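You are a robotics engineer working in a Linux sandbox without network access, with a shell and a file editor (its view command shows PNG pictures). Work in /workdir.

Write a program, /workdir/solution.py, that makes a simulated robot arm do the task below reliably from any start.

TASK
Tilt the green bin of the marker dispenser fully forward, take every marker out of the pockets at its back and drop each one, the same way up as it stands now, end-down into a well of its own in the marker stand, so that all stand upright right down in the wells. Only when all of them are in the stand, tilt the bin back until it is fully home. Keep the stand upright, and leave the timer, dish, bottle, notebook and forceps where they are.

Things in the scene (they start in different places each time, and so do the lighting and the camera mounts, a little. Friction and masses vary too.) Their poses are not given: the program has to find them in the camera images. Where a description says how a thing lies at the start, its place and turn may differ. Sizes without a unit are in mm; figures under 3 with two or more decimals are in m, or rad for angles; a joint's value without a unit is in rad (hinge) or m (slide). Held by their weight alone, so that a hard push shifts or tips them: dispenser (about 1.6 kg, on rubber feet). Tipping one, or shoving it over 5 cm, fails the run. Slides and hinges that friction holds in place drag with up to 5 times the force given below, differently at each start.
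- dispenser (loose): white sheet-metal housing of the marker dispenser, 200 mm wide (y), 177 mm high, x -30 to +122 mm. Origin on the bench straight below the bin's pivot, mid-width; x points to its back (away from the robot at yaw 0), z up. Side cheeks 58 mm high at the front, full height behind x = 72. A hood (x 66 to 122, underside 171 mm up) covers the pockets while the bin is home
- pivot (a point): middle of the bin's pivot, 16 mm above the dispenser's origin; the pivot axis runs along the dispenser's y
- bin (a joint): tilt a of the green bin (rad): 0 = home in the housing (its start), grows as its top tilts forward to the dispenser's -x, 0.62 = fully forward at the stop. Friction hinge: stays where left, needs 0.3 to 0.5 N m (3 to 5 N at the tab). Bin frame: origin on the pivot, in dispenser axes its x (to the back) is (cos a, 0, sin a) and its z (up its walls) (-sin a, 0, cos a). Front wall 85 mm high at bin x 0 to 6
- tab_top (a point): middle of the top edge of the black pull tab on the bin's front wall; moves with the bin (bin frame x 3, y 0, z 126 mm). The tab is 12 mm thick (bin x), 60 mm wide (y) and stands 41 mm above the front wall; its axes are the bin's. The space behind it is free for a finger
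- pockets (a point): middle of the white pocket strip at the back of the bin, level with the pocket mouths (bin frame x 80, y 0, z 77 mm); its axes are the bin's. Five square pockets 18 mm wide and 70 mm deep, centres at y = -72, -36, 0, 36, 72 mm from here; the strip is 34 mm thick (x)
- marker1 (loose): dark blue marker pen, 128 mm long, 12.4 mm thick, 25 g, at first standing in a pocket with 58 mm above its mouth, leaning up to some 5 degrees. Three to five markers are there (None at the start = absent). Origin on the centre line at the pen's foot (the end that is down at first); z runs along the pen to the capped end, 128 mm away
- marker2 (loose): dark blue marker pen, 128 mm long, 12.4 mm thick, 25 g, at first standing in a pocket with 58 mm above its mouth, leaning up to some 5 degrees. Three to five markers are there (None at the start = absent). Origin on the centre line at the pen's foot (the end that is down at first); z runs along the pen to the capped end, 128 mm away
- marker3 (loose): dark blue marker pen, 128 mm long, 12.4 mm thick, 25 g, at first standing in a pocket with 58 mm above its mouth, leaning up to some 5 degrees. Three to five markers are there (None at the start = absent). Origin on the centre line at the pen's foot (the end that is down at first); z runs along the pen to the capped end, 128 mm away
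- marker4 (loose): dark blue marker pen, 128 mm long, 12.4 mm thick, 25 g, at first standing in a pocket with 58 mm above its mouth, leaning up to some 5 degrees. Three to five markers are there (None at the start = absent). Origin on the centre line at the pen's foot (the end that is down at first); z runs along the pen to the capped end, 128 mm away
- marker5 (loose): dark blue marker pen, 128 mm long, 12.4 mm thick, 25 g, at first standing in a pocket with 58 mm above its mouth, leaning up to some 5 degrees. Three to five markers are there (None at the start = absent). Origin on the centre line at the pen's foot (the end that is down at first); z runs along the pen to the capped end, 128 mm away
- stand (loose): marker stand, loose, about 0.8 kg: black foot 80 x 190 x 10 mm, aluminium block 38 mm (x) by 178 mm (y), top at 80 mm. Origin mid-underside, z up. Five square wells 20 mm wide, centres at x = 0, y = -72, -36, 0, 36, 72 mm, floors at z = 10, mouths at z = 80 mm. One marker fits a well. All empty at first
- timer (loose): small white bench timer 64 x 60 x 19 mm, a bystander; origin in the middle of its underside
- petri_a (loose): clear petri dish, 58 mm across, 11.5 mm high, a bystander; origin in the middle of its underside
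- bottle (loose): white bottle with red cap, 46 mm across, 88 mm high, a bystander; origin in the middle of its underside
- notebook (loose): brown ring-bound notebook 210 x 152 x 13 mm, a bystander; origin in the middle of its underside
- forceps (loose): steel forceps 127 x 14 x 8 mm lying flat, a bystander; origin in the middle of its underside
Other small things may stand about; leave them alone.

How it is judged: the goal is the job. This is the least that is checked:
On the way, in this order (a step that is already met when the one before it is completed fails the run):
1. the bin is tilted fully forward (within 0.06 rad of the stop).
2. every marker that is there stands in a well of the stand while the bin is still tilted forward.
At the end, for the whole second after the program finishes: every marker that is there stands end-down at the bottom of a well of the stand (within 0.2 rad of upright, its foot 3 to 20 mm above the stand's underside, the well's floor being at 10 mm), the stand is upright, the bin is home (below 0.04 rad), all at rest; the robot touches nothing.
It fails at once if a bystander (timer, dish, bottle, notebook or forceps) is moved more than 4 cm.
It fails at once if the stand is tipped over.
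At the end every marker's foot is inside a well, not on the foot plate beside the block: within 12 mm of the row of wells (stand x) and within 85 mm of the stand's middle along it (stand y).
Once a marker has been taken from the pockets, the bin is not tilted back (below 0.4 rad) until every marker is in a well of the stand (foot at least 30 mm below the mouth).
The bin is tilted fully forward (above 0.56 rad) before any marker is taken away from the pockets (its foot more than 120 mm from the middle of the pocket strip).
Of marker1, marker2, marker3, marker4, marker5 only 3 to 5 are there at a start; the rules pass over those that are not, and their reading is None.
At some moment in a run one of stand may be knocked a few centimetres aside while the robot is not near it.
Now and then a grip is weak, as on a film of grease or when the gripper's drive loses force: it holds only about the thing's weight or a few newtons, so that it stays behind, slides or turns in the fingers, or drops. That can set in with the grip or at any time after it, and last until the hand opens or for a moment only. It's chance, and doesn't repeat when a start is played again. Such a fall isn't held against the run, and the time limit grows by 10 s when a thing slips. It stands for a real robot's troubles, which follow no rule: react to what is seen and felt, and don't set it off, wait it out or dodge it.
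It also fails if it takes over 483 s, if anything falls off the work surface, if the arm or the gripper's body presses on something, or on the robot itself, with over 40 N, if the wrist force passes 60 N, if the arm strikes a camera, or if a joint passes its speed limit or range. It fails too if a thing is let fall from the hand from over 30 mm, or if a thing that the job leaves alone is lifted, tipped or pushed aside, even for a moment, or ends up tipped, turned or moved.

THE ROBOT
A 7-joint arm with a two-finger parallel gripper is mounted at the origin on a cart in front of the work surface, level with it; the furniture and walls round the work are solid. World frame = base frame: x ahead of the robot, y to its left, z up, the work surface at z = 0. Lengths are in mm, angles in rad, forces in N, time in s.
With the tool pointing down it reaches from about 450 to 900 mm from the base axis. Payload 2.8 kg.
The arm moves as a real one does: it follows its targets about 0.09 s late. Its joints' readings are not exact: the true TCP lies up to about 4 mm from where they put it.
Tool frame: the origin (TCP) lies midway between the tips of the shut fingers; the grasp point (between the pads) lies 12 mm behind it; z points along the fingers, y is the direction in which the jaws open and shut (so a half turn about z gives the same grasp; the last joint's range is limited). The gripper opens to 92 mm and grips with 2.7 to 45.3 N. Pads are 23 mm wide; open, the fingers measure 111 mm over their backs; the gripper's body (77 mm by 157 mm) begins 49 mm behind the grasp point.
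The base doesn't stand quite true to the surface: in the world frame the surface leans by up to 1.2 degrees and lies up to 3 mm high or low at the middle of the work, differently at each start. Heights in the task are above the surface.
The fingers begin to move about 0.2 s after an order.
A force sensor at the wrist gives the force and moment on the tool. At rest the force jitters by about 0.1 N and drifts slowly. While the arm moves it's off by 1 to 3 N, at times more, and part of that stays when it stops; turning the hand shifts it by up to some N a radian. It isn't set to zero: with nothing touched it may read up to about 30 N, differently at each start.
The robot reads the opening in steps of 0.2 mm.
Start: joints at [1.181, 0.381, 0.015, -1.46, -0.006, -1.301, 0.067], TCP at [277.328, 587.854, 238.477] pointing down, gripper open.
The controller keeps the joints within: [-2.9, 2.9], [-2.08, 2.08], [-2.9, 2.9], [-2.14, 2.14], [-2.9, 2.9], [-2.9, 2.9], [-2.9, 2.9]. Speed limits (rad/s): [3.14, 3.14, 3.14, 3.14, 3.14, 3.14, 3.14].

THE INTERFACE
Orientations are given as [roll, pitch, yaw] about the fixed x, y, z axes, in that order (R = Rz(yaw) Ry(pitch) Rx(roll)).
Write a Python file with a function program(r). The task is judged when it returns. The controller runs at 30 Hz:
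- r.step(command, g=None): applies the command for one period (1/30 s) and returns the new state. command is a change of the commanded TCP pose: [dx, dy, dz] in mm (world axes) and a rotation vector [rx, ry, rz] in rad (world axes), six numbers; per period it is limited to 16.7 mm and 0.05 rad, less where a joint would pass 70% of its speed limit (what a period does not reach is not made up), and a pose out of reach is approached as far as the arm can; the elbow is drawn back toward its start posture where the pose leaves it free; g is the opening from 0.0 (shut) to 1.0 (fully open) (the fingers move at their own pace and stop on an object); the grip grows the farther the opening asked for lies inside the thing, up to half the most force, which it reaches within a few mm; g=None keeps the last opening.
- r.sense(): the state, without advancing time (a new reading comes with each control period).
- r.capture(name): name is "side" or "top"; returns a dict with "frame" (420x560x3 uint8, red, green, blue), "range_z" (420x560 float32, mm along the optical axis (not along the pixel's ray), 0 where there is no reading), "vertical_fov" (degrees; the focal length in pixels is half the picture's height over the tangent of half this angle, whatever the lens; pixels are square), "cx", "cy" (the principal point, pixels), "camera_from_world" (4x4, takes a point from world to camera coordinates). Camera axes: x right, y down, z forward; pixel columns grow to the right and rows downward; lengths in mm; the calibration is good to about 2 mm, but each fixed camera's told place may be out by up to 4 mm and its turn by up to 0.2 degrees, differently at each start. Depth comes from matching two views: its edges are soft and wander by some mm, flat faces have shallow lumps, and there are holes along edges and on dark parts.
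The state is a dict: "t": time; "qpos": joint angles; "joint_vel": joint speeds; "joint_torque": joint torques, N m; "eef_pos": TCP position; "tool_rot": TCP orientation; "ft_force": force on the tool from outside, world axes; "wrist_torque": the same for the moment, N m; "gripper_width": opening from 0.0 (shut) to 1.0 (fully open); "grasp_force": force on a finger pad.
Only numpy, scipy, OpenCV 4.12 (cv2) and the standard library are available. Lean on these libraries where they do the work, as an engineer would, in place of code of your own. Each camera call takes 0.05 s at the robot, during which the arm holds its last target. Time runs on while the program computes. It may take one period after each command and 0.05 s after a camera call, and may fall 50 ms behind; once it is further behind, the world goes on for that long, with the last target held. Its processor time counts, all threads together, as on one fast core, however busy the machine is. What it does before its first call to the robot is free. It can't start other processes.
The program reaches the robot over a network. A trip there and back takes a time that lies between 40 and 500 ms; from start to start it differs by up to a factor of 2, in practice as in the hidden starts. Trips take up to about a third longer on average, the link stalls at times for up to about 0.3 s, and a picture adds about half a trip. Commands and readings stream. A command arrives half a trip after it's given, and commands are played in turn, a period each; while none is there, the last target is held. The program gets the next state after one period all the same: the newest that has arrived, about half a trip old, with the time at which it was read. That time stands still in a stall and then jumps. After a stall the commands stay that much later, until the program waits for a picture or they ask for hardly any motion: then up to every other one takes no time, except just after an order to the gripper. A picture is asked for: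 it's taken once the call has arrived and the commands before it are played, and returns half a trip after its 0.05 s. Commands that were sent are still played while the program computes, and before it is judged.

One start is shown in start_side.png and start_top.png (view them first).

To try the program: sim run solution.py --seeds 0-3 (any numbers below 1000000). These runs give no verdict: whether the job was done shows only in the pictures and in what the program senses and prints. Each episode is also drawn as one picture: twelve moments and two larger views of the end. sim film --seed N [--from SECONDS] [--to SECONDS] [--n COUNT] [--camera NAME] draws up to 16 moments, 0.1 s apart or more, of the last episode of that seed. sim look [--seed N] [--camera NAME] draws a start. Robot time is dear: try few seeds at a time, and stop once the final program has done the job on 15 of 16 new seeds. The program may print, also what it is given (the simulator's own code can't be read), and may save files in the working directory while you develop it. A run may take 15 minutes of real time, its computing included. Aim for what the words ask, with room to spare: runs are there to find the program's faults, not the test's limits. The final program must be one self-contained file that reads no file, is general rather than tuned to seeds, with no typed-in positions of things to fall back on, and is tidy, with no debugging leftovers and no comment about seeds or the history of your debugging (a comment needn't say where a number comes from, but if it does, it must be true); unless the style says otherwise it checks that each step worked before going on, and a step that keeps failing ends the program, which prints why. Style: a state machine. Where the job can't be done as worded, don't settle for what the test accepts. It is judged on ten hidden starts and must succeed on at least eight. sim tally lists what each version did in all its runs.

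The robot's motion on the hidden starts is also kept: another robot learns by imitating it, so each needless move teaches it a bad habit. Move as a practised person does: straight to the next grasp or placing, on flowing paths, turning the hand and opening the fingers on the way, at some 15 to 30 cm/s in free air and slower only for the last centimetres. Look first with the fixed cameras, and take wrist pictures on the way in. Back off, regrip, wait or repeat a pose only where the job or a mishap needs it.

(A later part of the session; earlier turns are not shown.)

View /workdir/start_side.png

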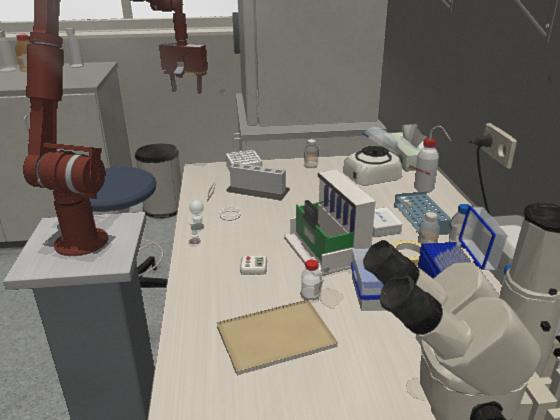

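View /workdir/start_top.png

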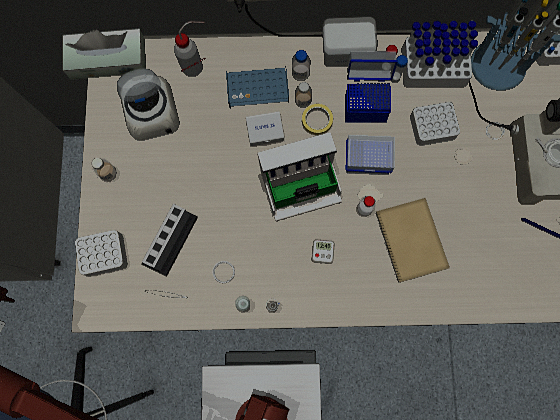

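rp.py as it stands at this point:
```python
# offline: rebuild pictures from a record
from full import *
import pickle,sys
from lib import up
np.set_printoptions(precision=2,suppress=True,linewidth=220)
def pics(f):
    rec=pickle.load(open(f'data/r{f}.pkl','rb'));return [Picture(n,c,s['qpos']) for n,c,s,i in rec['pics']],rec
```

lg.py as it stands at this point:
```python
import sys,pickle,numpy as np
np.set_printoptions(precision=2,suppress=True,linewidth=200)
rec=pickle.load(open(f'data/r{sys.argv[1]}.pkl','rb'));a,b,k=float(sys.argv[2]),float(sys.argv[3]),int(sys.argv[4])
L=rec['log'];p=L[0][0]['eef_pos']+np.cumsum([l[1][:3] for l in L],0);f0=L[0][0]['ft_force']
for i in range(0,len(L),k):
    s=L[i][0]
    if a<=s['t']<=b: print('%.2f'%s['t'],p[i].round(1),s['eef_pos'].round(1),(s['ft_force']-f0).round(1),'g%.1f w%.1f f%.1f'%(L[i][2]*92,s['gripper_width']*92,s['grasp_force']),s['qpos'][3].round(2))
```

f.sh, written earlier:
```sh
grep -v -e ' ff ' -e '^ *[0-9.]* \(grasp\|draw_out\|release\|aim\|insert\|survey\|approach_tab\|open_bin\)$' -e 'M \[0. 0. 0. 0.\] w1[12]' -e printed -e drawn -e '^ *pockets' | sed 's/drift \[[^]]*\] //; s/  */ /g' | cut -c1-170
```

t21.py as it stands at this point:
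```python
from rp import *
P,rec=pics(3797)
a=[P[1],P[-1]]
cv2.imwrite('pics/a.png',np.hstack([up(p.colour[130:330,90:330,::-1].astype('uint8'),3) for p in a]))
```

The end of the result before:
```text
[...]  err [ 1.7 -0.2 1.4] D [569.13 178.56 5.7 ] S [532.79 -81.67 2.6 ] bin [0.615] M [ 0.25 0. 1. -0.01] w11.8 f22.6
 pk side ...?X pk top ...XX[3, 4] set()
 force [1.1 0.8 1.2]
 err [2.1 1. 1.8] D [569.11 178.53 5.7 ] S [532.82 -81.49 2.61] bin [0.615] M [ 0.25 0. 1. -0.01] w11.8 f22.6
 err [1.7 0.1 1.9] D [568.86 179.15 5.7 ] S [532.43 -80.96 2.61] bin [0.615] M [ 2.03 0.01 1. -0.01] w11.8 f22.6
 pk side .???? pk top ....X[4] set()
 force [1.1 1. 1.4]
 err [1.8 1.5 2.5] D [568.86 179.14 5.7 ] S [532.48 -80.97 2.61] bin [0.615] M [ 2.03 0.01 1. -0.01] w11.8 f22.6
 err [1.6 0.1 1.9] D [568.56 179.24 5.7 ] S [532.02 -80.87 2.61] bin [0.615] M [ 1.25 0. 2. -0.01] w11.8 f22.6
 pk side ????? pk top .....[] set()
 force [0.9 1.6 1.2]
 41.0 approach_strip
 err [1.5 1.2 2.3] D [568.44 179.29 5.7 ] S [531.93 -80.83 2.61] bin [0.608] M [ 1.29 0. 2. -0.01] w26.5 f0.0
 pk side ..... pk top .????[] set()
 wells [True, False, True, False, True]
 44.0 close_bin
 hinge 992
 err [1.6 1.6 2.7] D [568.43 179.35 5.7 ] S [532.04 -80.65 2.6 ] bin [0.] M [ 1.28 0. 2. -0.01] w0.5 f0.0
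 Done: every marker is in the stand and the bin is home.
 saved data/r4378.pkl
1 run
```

```bash
cd /workdir && awk 'length>100' solution.py; sim run solution.py --seeds 400-403 | grep -v drawn; sim tally | tail -1
```

```text
seed 400: ran (64.52 s, 1.97 s of it while the program computed)
  peaks (forces smoothed over 0.04 s; joint_speed as a share of its limit): {'wrist_N': 38.01, 'joint_speed': 0.37}
  printed:
    Done: every marker is in the stand and the bin is home.
seed 401: ran (66.06 s, 1.42 s of it while the program computed)
  peaks (forces smoothed over 0.04 s; joint_speed as a share of its limit): {'wrist_N': 33.34, 'joint_speed': 0.21}
  printed:
    Done: every marker is in the stand and the bin is home.
seed 402: ran (70.55 s, 1.7 s of it while the program computed)
  peaks (forces smoothed over 0.04 s; joint_speed as a share of its limit): {'wrist_N': 39.2, 'joint_speed': 0.17}
  printed:
    Done: every marker is in the stand and the bin is home.
seed 403: ran (79.63 s, 1.97 s of it while the program computed)
  peaks (forces smoothed over 0.04 s; joint_speed as a share of its limit): {'wrist_N': 38.39, 'joint_speed': 0.41}
  printed:
    Done: every marker is in the stand and the bin is home.
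4 run
version 24, solution.py as it stands: 4 runs, on seeds 400-403; peak wrist force 39 N, highest fall 1 mm, largest shift of a thing to be left alone 0 mm
```

```bash
cd /workdir && sim run solution.py --seeds 404-407 | grep -v drawn; sim tally | tail -1; cat > ends.py <<'E'
import sys,glob,os,cv2,numpy as np
ims=[]
for s in sys.argv[1:]:
    f=max(glob.glob(f'pics/film_*_{s}.png'),key=os.path.getmtime);im=cv2.imread(f)[675:]
    a=np.hstack([im[110:330,120:420],im[110:330,770:1030]]);a=cv2.resize(a,None,fx=1.6,fy=1.6,interpolation=cv2.INTER_CUBIC);cv2.putText(a,s,(5,25),0,.9,(0,255,255),2);ims.append(a)
cv2.imwrite('pics/a.png',np.vstack([np.hstack(ims[i:i+2]) for i in range(0,len(ims),2)]))
E
python3 ends.py 400 401 402 403 404 405 406 407
```

View /workdir/pics/a.png

```text
seed 404: ran (80.71 s, 2.04 s of it while the program computed)
  peaks (forces smoothed over 0.04 s; joint_speed as a share of its limit): {'wrist_N': 36.62, 'joint_speed': 0.32}
  printed:
    Done: every marker is in the stand and the bin is home.
seed 405: ran (57.09 s, 1.78 s of it while the program computed)
  peaks (forces smoothed over 0.04 s; joint_speed as a share of its limit): {'wrist_N': 33.32, 'joint_speed': 0.52}
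  printed:
    Done: every marker is in the stand and the bin is home.
seed 406: ran (63.74 s, 1.93 s of it while the program computed)
  peaks (forces smoothed over 0.04 s; joint_speed as a share of its limit): {'wrist_N': 38.15, 'joint_speed': 0.23}
  printed:
    Done: every marker is in the stand and the bin is home.
seed 407: ran (82.95 s, 2.38 s of it while the program computed)
  peaks (forces smoothed over 0.04 s; joint_speed as a share of its limit): {'wrist_N': 45.01, 'joint_speed': 0.38}
  printed:
    At 31.1 s the marker missed the well.
    At 33.5 s the stand or the marker has shifted.
    Done: every marker is in the stand and the bin is home.
4 run
version 24, solution.py as it stands: 8 runs, on seeds 400-407; peak wrist force 45 N, highest fall 1 mm, largest shift of a thing to be left alone 0 mm
```

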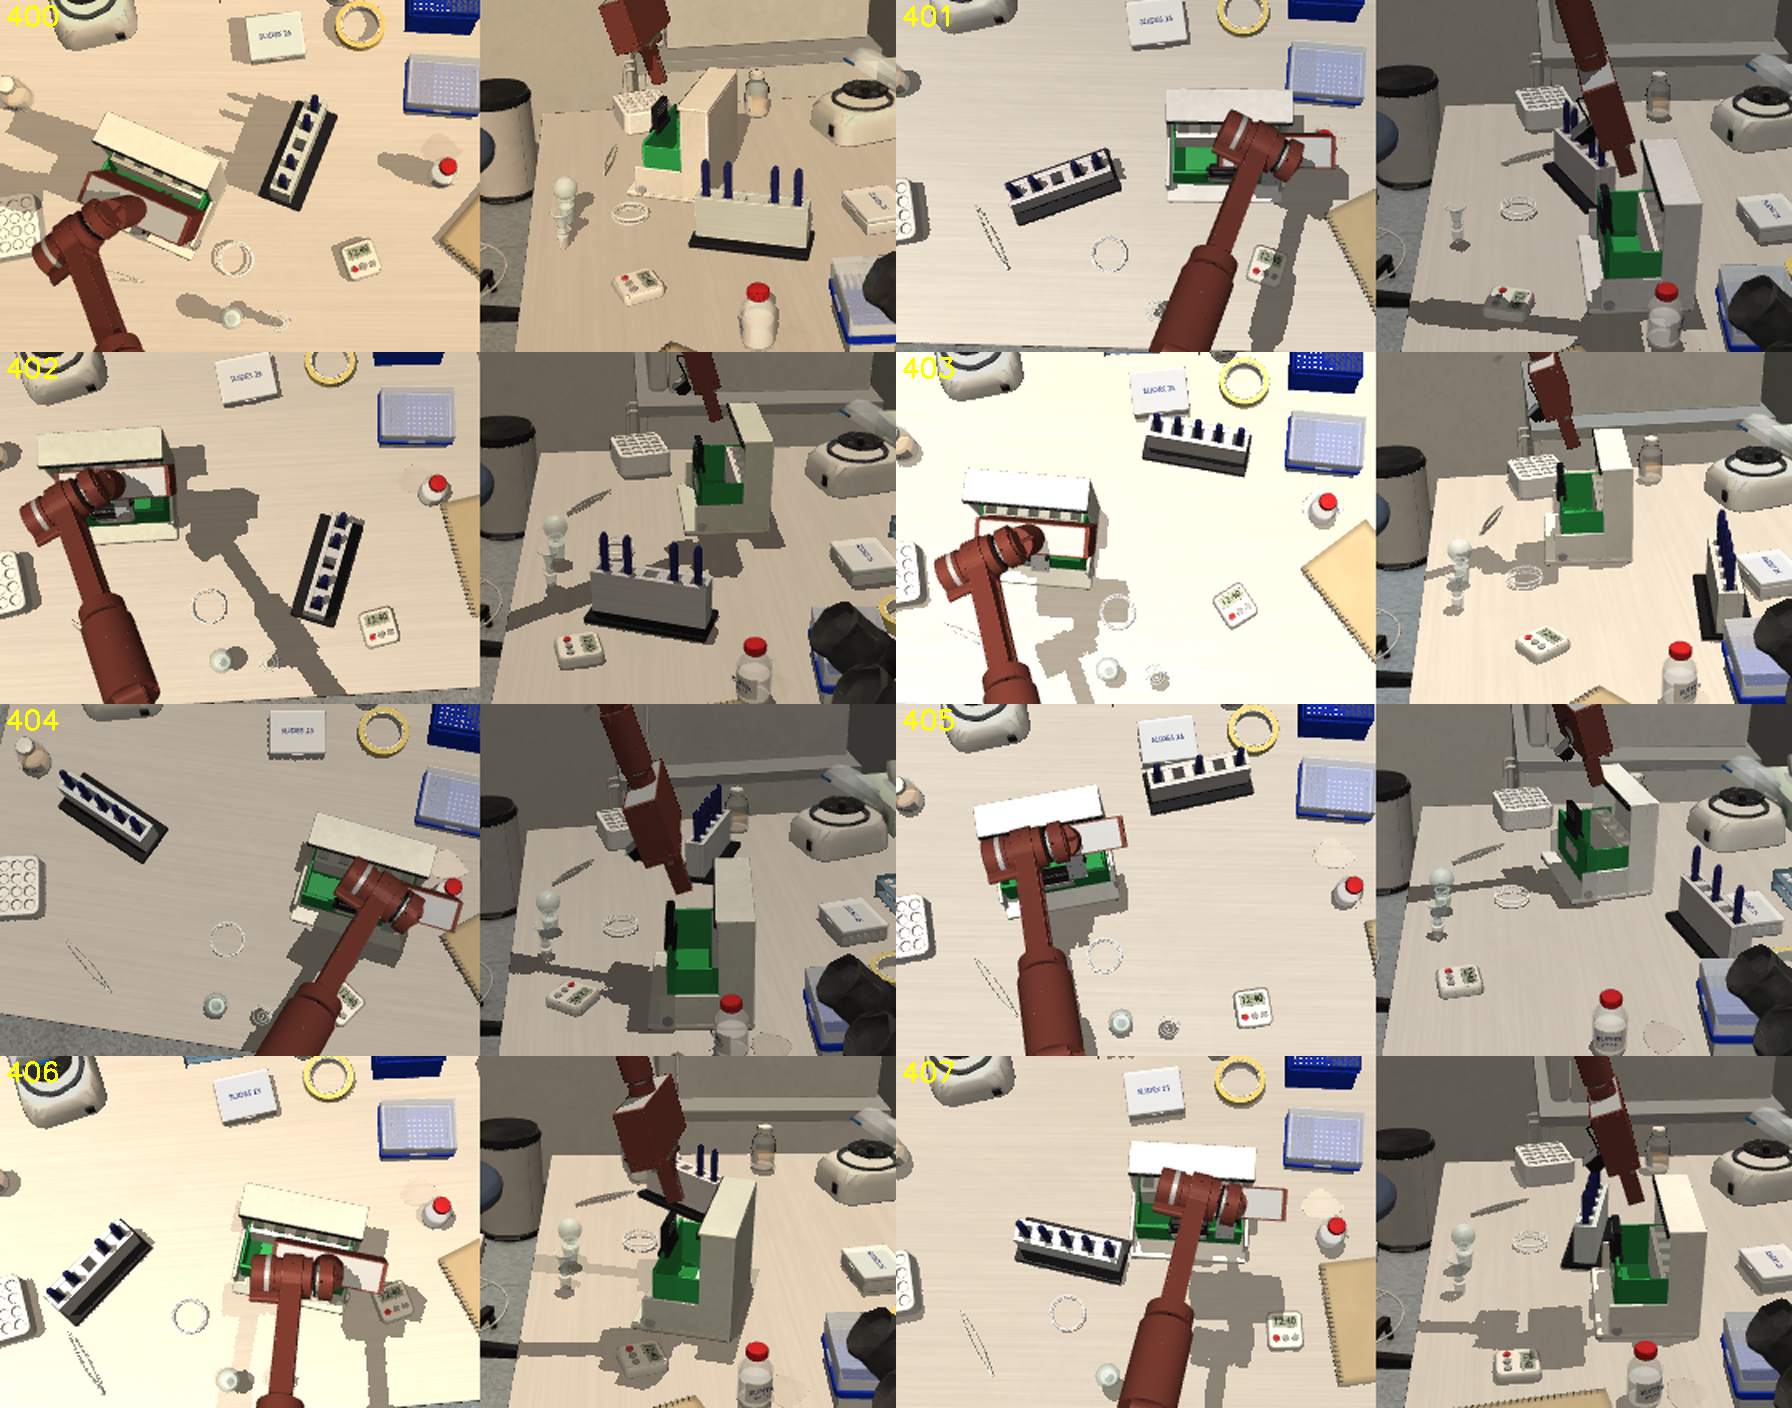

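```bash
cd /workdir && sim run solution.py --seeds 408-411 | grep -v drawn; sim tally | tail -1; sim film --seed 407 --from 28.4 --to 33.5 --n 12
```

```text
seed 408: stopped at 30.48 s: the arm or the gripper's body pressed on something with over 40 N (gripper body/arm wrist3 on marker5_pen_c1) (30.48 s, 1.31 s of it while the program computed)
  peaks (forces smoothed over 0.04 s; joint_speed as a share of its limit): {'wrist_N': 41.54, 'joint_speed': 0.19}
  printed:
    At 21.2 s the marker missed the well.
    At 25.4 s the marker missed the well.
    At 30.0 s the marker missed the well.
seed 409: ran (64.82 s, 1.66 s of it while the program computed)
  peaks (forces smoothed over 0.04 s; joint_speed as a share of its limit): {'wrist_N': 34.98, 'joint_speed': 0.28}
  printed:
    Done: every marker is in the stand and the bin is home.
seed 410: ran (61.09 s, 1.82 s of it while the program computed)
  peaks (forces smoothed over 0.04 s; joint_speed as a share of its limit): {'wrist_N': 37.17, 'joint_speed': 0.35}
  printed:
    At 41.5 s the stand or the marker has shifted.
    Done: every marker is in the stand and the bin is home.
seed 411: ran (62.18 s, 1.92 s of it while the program computed)
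  peaks (forces smoothed over 0.04 s; joint_speed as a share of its limit): {'wrist_N': 35.61, 'joint_speed': 0.36}
  printed:
    Done: every marker is in the stand and the bin is home.
4 run
version 24, solution.py as it stands: 12 runs, on seeds 400-411; peak wrist force 45 N, highest fall 2 mm, largest shift of a thing to be left alone 0 mm
picture: /workdir/pics/part_7_407.png
```

```bash
cd /workdir && sim film --seed 408 --from 17 --to 30.4 --n 12; sim run dev.py --seeds 408 | sh f.sh
```

View /workdir/pics/part_7_407.png

```text
picture: /workdir/pics/part_8_408.png
seed 408: ran (78.82 s, 2.92 s of it while the program computed)
 peaks (forces smoothed over 0.04 s; joint_speed as a share of its limit): {'wrist_N': 53.74, 'joint_speed': 0.2}
 face 0.89 face 0.74 shade [20. 19. 67. 67. 23.]
 [4, 1, 0] [4, 2, 0, 3, 1]
 err [-0.2 -2. 1.3] D [ 529.41 -144.52 6.2 ] S [603.39 264.66 1.71] bin [0.] M [0. 0. 0. 0.] w26.5 f0.0
 hinge 922
 err [-0.1 -1.8 1.2] D [ 529.51 -143.73 6.2 ] S [603.54 264.72 1.71] bin [0.593] M [0. 0. 0. 0.] w26.5 f0.0
 pk side XX..X pk top XX..?[4, 1, 0] set()
 err [ 1.4 -1.6 0.8] D [ 529.8 -144.27 6.2 ] S [603. 264.04 1.71] bin [0.593] M [ 0.79 -0. 2. -0. ] w11.8 f22.6
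 pk side XX... pk top XX...[1, 0] set()
 force [1.2 0.7 6.3]
 At 21.3 s the marker missed the well.
 21.3 line_up
 KNOCK [603.29928866 263.03837018 1.71406516]
 err [ 1.5 -1.4 0.7] D [ 530.01 -144.37 6.2 ] S [602.25 263.82 1.71] bin [0.593] M [-0.59 0. 6. 0.02] w11.8 f22.6
 pk side XX... pk top XX...[1, 0] set()
 force [1. 0.8 5.8]
 At 25.6 s the marker missed the well.
 25.6 line_up
 KNOCK [603.37030626 263.69489487 1.72613106]
 err [ 1.5 -1.3 0.8] D [ 530.04 -144.2 6.2 ] S [602.63 264.08 1.71] bin [0.593] M [-3.18 -0. 10.98 0.06] w11.8 f22.6
 pk side XX... pk top XX...[1, 0] set()
 force [1.2 1.3 7.1]
 At 30.1 s the marker missed the well.
 30.1 line_up
 err [ 1.4 -1.3 0.8] D [ 530.11 -144.02 6.2 ] S [602.14 264.04 1.71] bin [0.593] M [-1.52 -0. 30.77 0.12] w11.7 f22.6
 pk side XX... pk top XX...[1, 0] set()
 force [0.8 1. 5.2]
 At 34.7 s the marker missed the well.
 34.7 line_up
 KNOCK [603.13555058 262.53759428 1.71489086]
 err [ 1.3 -1.2 0.8] D [ 530.07 -143.86 6.2 ] S [602.9 263.69 1.71] bin [0.593] M [ 1.36 -0. 34.08 0.23] w11.5 f22.7
 pk side XX... pk top XX...[1, 0] set()
 force [0.9 0.7 0.9]
 KNOCK [604.0265497 264.93866994 1.6786828 ]
 KNOCK [524.21733917 256.00445941 1.73157754]
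 err [ 0.5 -1.8 1.1] D [ 530.09 -143.91 6.2 ] S [524.95 256.6 1.72] bin [0.593] M [ 1.35 -0. 34.08 0.23] w11.8 f22.6
 err [ 1.1 -1.1 0.7] D [ 530.14 -143.86 6.2 ] S [528. 257.81 1.72] bin [0.593] M [ 0.5 0. 0. -0.03] w11.8 f22.6
 pk side X.... pk top X....[0] set()
 force [1. 0.8 0.9]
 err [ 0.3 -1.7 1. ] D [ 530.15 -143.88 6.2 ] S [525.27 256.91 1.72] bin [0.593] M [ 0.46 0. -0. -0.03] w12.3 f1.6
 At 57.4 s the grip was weak.
 err [ 0.3 -1.7 1. ] D [ 530.17 -143.92 6.2 ] S [525.21 256.9 1.72] bin [0.593] M [ 0.45 0. -0. -0.03] w11.8 f22.6
 err [ 1.1 -1.3 0.9] D [ 530.52 -143.82 6.2 ] S [525.73 257.01 1.72] bin [0.593] M [ 0.01 0. 0. -0. ] w11.8 f22.6
 pk side ..... pk top .....[] set()
 force [0.9 1.5 1. ]
 66.2 approach_strip
 err [ 0.5 -1.4 1.6] D [ 530.46 -143.48 6.2 ] S [525.68 257.44 1.72] bin [0.59] M [-0.03 0. -0. -0. ] w26.5 f0.0
 pk side ..... pk top ?.?..[] set()
 wells [True, False, True, False, True]
 70.1 close_bin
 hinge 597
 err [ 0.8 -1.7 2.1] D [ 530.71 -143.47 6.2 ] S [525.93 257.53 1.72] bin [0.] M [-0.15 0. -0. 0. ] w0.5 f0.0
 Done: every marker is in the stand and the bin is home.
 saved data/r4713.pkl
1 run
```

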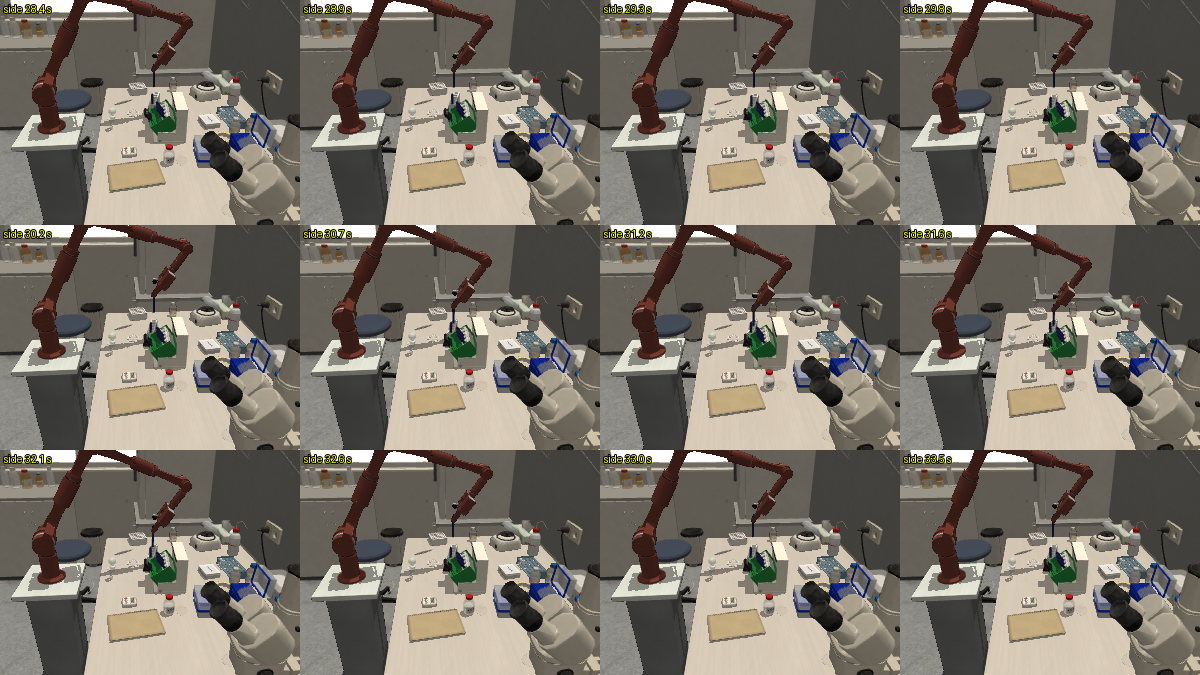

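```bash
cd /workdir && cat > t33.py <<'E'
from rp import *
P,rec=pics(int(sys.argv[1]));sc=Scene();np.set_printoptions(precision=3)
print([(i,p[0],round(p[2]['t'],1)) for i,p in enumerate(rec['pics'])][:16])
def st(): print('top',sc['top'][:3],sc['top'][3:]*1e3,'side',sc['side'][:3],sc['side'][3:]*1e3,'S',sc['stand'],'tab',sc['table'],'J',sc['joints']*1e3)
def L(): sc.loosen("dispenser", [1., 1., .007]);sc.loosen("stand", [1., 1., .007])
def crop(p,c,dbg,h=40,w=56,k=8):
    u,v=sc.project(p,c)[0].astype(int);im=up(np.uint8(255*(p.colour[v-h:v+h,u-w:u+w,::-1]/255)**.7),k).copy()
    for m in dbg:
        if m[0] is p:
            for q in m[4]: cv2.circle(im,tuple(int(x) for x in (q+.5-[u-w,v-h])*k),1,(0,255,255),-1)
            for q in m[3]: cv2.circle(im,tuple(int(x) for x in (q+.5-[u-w,v-h])*k),1,(0,0,255),-1)
    return im
sc.survey(P[1]);sc.fit(P[:2],['dispenser','stand'],5);st();c=apply(sc.frame('stand'),[0,0,60]);A=[crop(p,c,sc.dbg) for p in P[:2]]
L();sc.fit(P[2:4],['dispenser','hand'],5);st()
L();sc.loosen("dispenser", [5., 5., .03]);sc.fit(P[4:6], ["dispenser", "hand"], 7);sc.find_tilt(P[4:6]);st()
sc.loosen("stand", [1., 1., .007]);sc.fit(P[6:7],['stand'],3);st()
L();sc.fit(P[7:9],['dispenser','stand','hand'],3);st();B=[crop(p,c,sc.dbg) for p in P[7:9]]
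h=[apply(sc.frame('hand',p),[0,0,z]) for p,z in zip(P[7:9],(-70,-100))]
C=[crop(p,q,sc.dbg) for p,q in zip(P[7:9],h)]
cv2.imwrite('pics/a.png',np.vstack([np.hstack(x) for x in(A,B,C)]))
E
python3 t33.py 4713; python3 lg.py 4713 20.2 22.3 2
```

View /workdir/pics/a.png

```text
[(0, 'side', 0.4), (1, 'top', 1.0), (2, 'side', 5.5), (3, 'top', 6.1), (4, 'side', 12.9), (5, 'top', 13.5), (6, 'top', 15.6), (7, 'side', 19.0), (8, 'top', 19.6), (9, 'side', 23.1), (10, 'top', 23.7), (11, 'side', 27.4), (12, 'top', 28.0), (13, 'side', 32.1), (14, 'top', 32.7), (15, 'side', 36.6)]
   face 0.89   face 0.74top [-0.466  1.172  1.688] [ 0.16  -0.785  5.332 -1.439] side [ 1.244 -2.618 -0.983] [ 0.603 -4.161 -1.173  0.551] S [603.611 259.21    1.712] tab [3.201 0.001 0.013] J [0. 0. 0. 0. 0. 0. 0.]
top [ 2.379  0.016 -0.482] [0.251 0.791 5.837 0.307] side [ 1.917 -4.589 -2.527] [ 0.899 -4.    -1.075  1.705] S [603.39  264.662   1.713] tab [-2.058  0.001  0.013] J [-1.384 -0.978 -1.655  1.262 -1.257 -0.761  0.002]
top [ 2.553  0.528 -1.216] [0.564 0.792 6.011 0.753] side [ 2.354 -4.812 -2.385] [ 1.234 -4.273 -0.461  1.663] S [603.535 264.72    1.713] tab [-2.842  0.002  0.013] J [-1.27  -1.173 -1.221  1.065 -1.9   -1.28  -0.711]
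top [ 2.552  0.54  -1.228] [0.573 0.789 6.017 0.77 ] side [ 2.358 -4.811 -2.388] [ 1.232 -4.275 -0.46   1.664] S [603.886 264.74    1.714] tab [-2.836  0.002  0.013] J [-1.27  -1.176 -1.224  1.064 -1.902 -1.283 -0.711]
top [ 2.791  1.988 -1.955] [0.915 0.402 4.28  0.646] side [ 1.922 -6.244 -3.001] [-0.469 -4.502  1.366  1.782] S [603.007 264.056   1.711] tab [-1.463  0.002  0.014] J [-0.451 -0.329 -2.125  2.143 -2.514 -0.292 -0.633]
20.29 [520.8 253.8 207.1] [525.2 253.1 252.8] [ 0.1 -0.1 -0.2] g6.2 w11.8 f22.6 -1.26
20.35 [520.8 254.  195.6] [525.  253.1 251.7] [-0.2 -0.5 -0.2] g6.2 w11.8 f22.6 -1.26
20.41 [520.8 254.1 185.9] [524.6 253.1 249.5] [-0.6 -0.3  0.1] g6.2 w11.8 f22.6 -1.26
20.48 [520.8 254.2 179.2] [523.9 252.9 244.4] [-0.1  0.3  0.5] g6.2 w11.8 f22.6 -1.27
20.55 [520.8 254.3 175.5] [523.1 252.9 237.1] [ 0.1 -0.1 -0.2] g6.2 w11.8 f22.6 -1.28
20.62 [520.8 254.3 173.7] [522.5 253.1 227.6] [-0.5 -0.4  0.2] g6.2 w11.8 f22.6 -1.29
20.68 [520.8 254.3 172.5] [522.1 253.3 216.6] [-1.4  0.1 -0. ] g6.2 w11.8 f22.6 -1.31
20.74 [520.8 254.4 171.3] [522.  253.4 206.3] [-0.4 -0.3  0.2] g6.2 w11.8 f22.6 -1.32
20.79 [520.8 254.4 170.1] [521.9 253.4 197.9] [-0.7 -0.6 -0.3] g6.2 w11.8 f22.6 -1.33
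20.88 [520.8 254.4 168.9] [521.7 253.4 186.2] [ 0.3 -0.2 -0.3] g6.2 w11.8 f22.6 -1.34
20.94 [520.8 254.4 167.7] [521.7 253.5 180.7] [-0.3 -0.2 -1.3] g6.2 w11.8 f22.6 -1.34
21.02 [520.8 254.4 166.5] [521.9 253.6 177.3] [-0.5 -0.3 -0.5] g6.2 w11.8 f22.6 -1.34
21.08 [520.7 254.5 165. ] [522.  253.6 175.6] [-0.1 -0.2 -0.3] g6.2 w11.8 f22.6 -1.35
21.15 [520.7 254.5 162.6] [522.1 253.7 174.5] [-0.1 -0.1 -0.3] g6.2 w11.8 f22.6 -1.35
21.20 [520.7 254.6 158.8] [522.2 253.7 173.6] [ 0.2 -0.   0.3] g6.2 w11.8 f22.6 -1.35
21.25 [520.7 254.7 153.7] [522.1 253.7 173. ] [0.1 0.1 3. ] g6.2 w11.8 f22.6 -1.35
21.34 [520.7 254.7 147.9] [522.2 253.8 172.8] [ 0.3 -0.3  6.1] g6.2 w11.8 f22.6 -1.35
21.42 [520.7 254.7 148.1] [521.7 253.7 172.7] [ 0.7 -0.7  7.7] g6.2 w12.0 f22.6 -1.35
21.48 [520.7 254.7 149.8] [521.7 253.7 172.6] [ 1.2 -0.6 10.4] g6.2 w12.0 f22.6 -1.35
21.55 [520.7 254.7 154. ] [522.1 253.3 172.3] [ 0.3 -0.2 15.5] g6.2 w11.8 f22.6 -1.35
21.61 [520.8 254.7 161.2] [522.5 253.  172. ] [ 0.6 -0.2 21.2] g6.2 w11.8 f22.6 -1.35
21.68 [520.8 254.7 170.4] [523.2 252.8 171.7] [-0.4 -0.8 28.8] g6.2 w11.8 f22.6 -1.35
21.75 [520.8 254.7 180.4] [524.6 253.3 170.4] [ 1.  -1.4 35.7] g6.2 w11.8 f22.7 -1.35
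21.82 [520.8 254.7 190.4] [526.2 253.3 167. ] [ 3.5 -0.7 35. ] g6.2 w11.8 f22.7 -1.35
21.86 [520.9 254.7 200.4] [526.6 252.7 166.3] [ 3.  -0.8 35. ] g6.2 w11.8 f22.6 -1.35
21.94 [520.9 254.7 210.4] [526.8 252.2 166.3] [ 3.1 -0.6 31.3] g6.2 w11.8 f22.6 -1.35
22.02 [520.9 254.7 220.4] [525.3 252.4 166.9] [ 4.4  0.  19.4] g6.2 w11.8 f22.7 -1.35
22.07 [520.9 254.6 230.2] [524.1 252.4 167.6] [ 1.2 -0.4  8.2] g6.2 w11.8 f22.6 -1.35
22.14 [520.9 254.3 239.1] [522.6 251.2 170. ] [-0.7  0.5 -1.8] g6.2 w11.8 f22.6 -1.35
22.21 [520.9 253.9 245.6] [521.5 251.4 178. ] [-0.4  0.4  0.3] g6.2 w11.8 f22.6 -1.34
22.28 [520.9 253.4 249.2] [521.3 252.9 189.8] [-0.4 -0.3 -0.1] g6.2 w11.8 f22.6 -1.33
```

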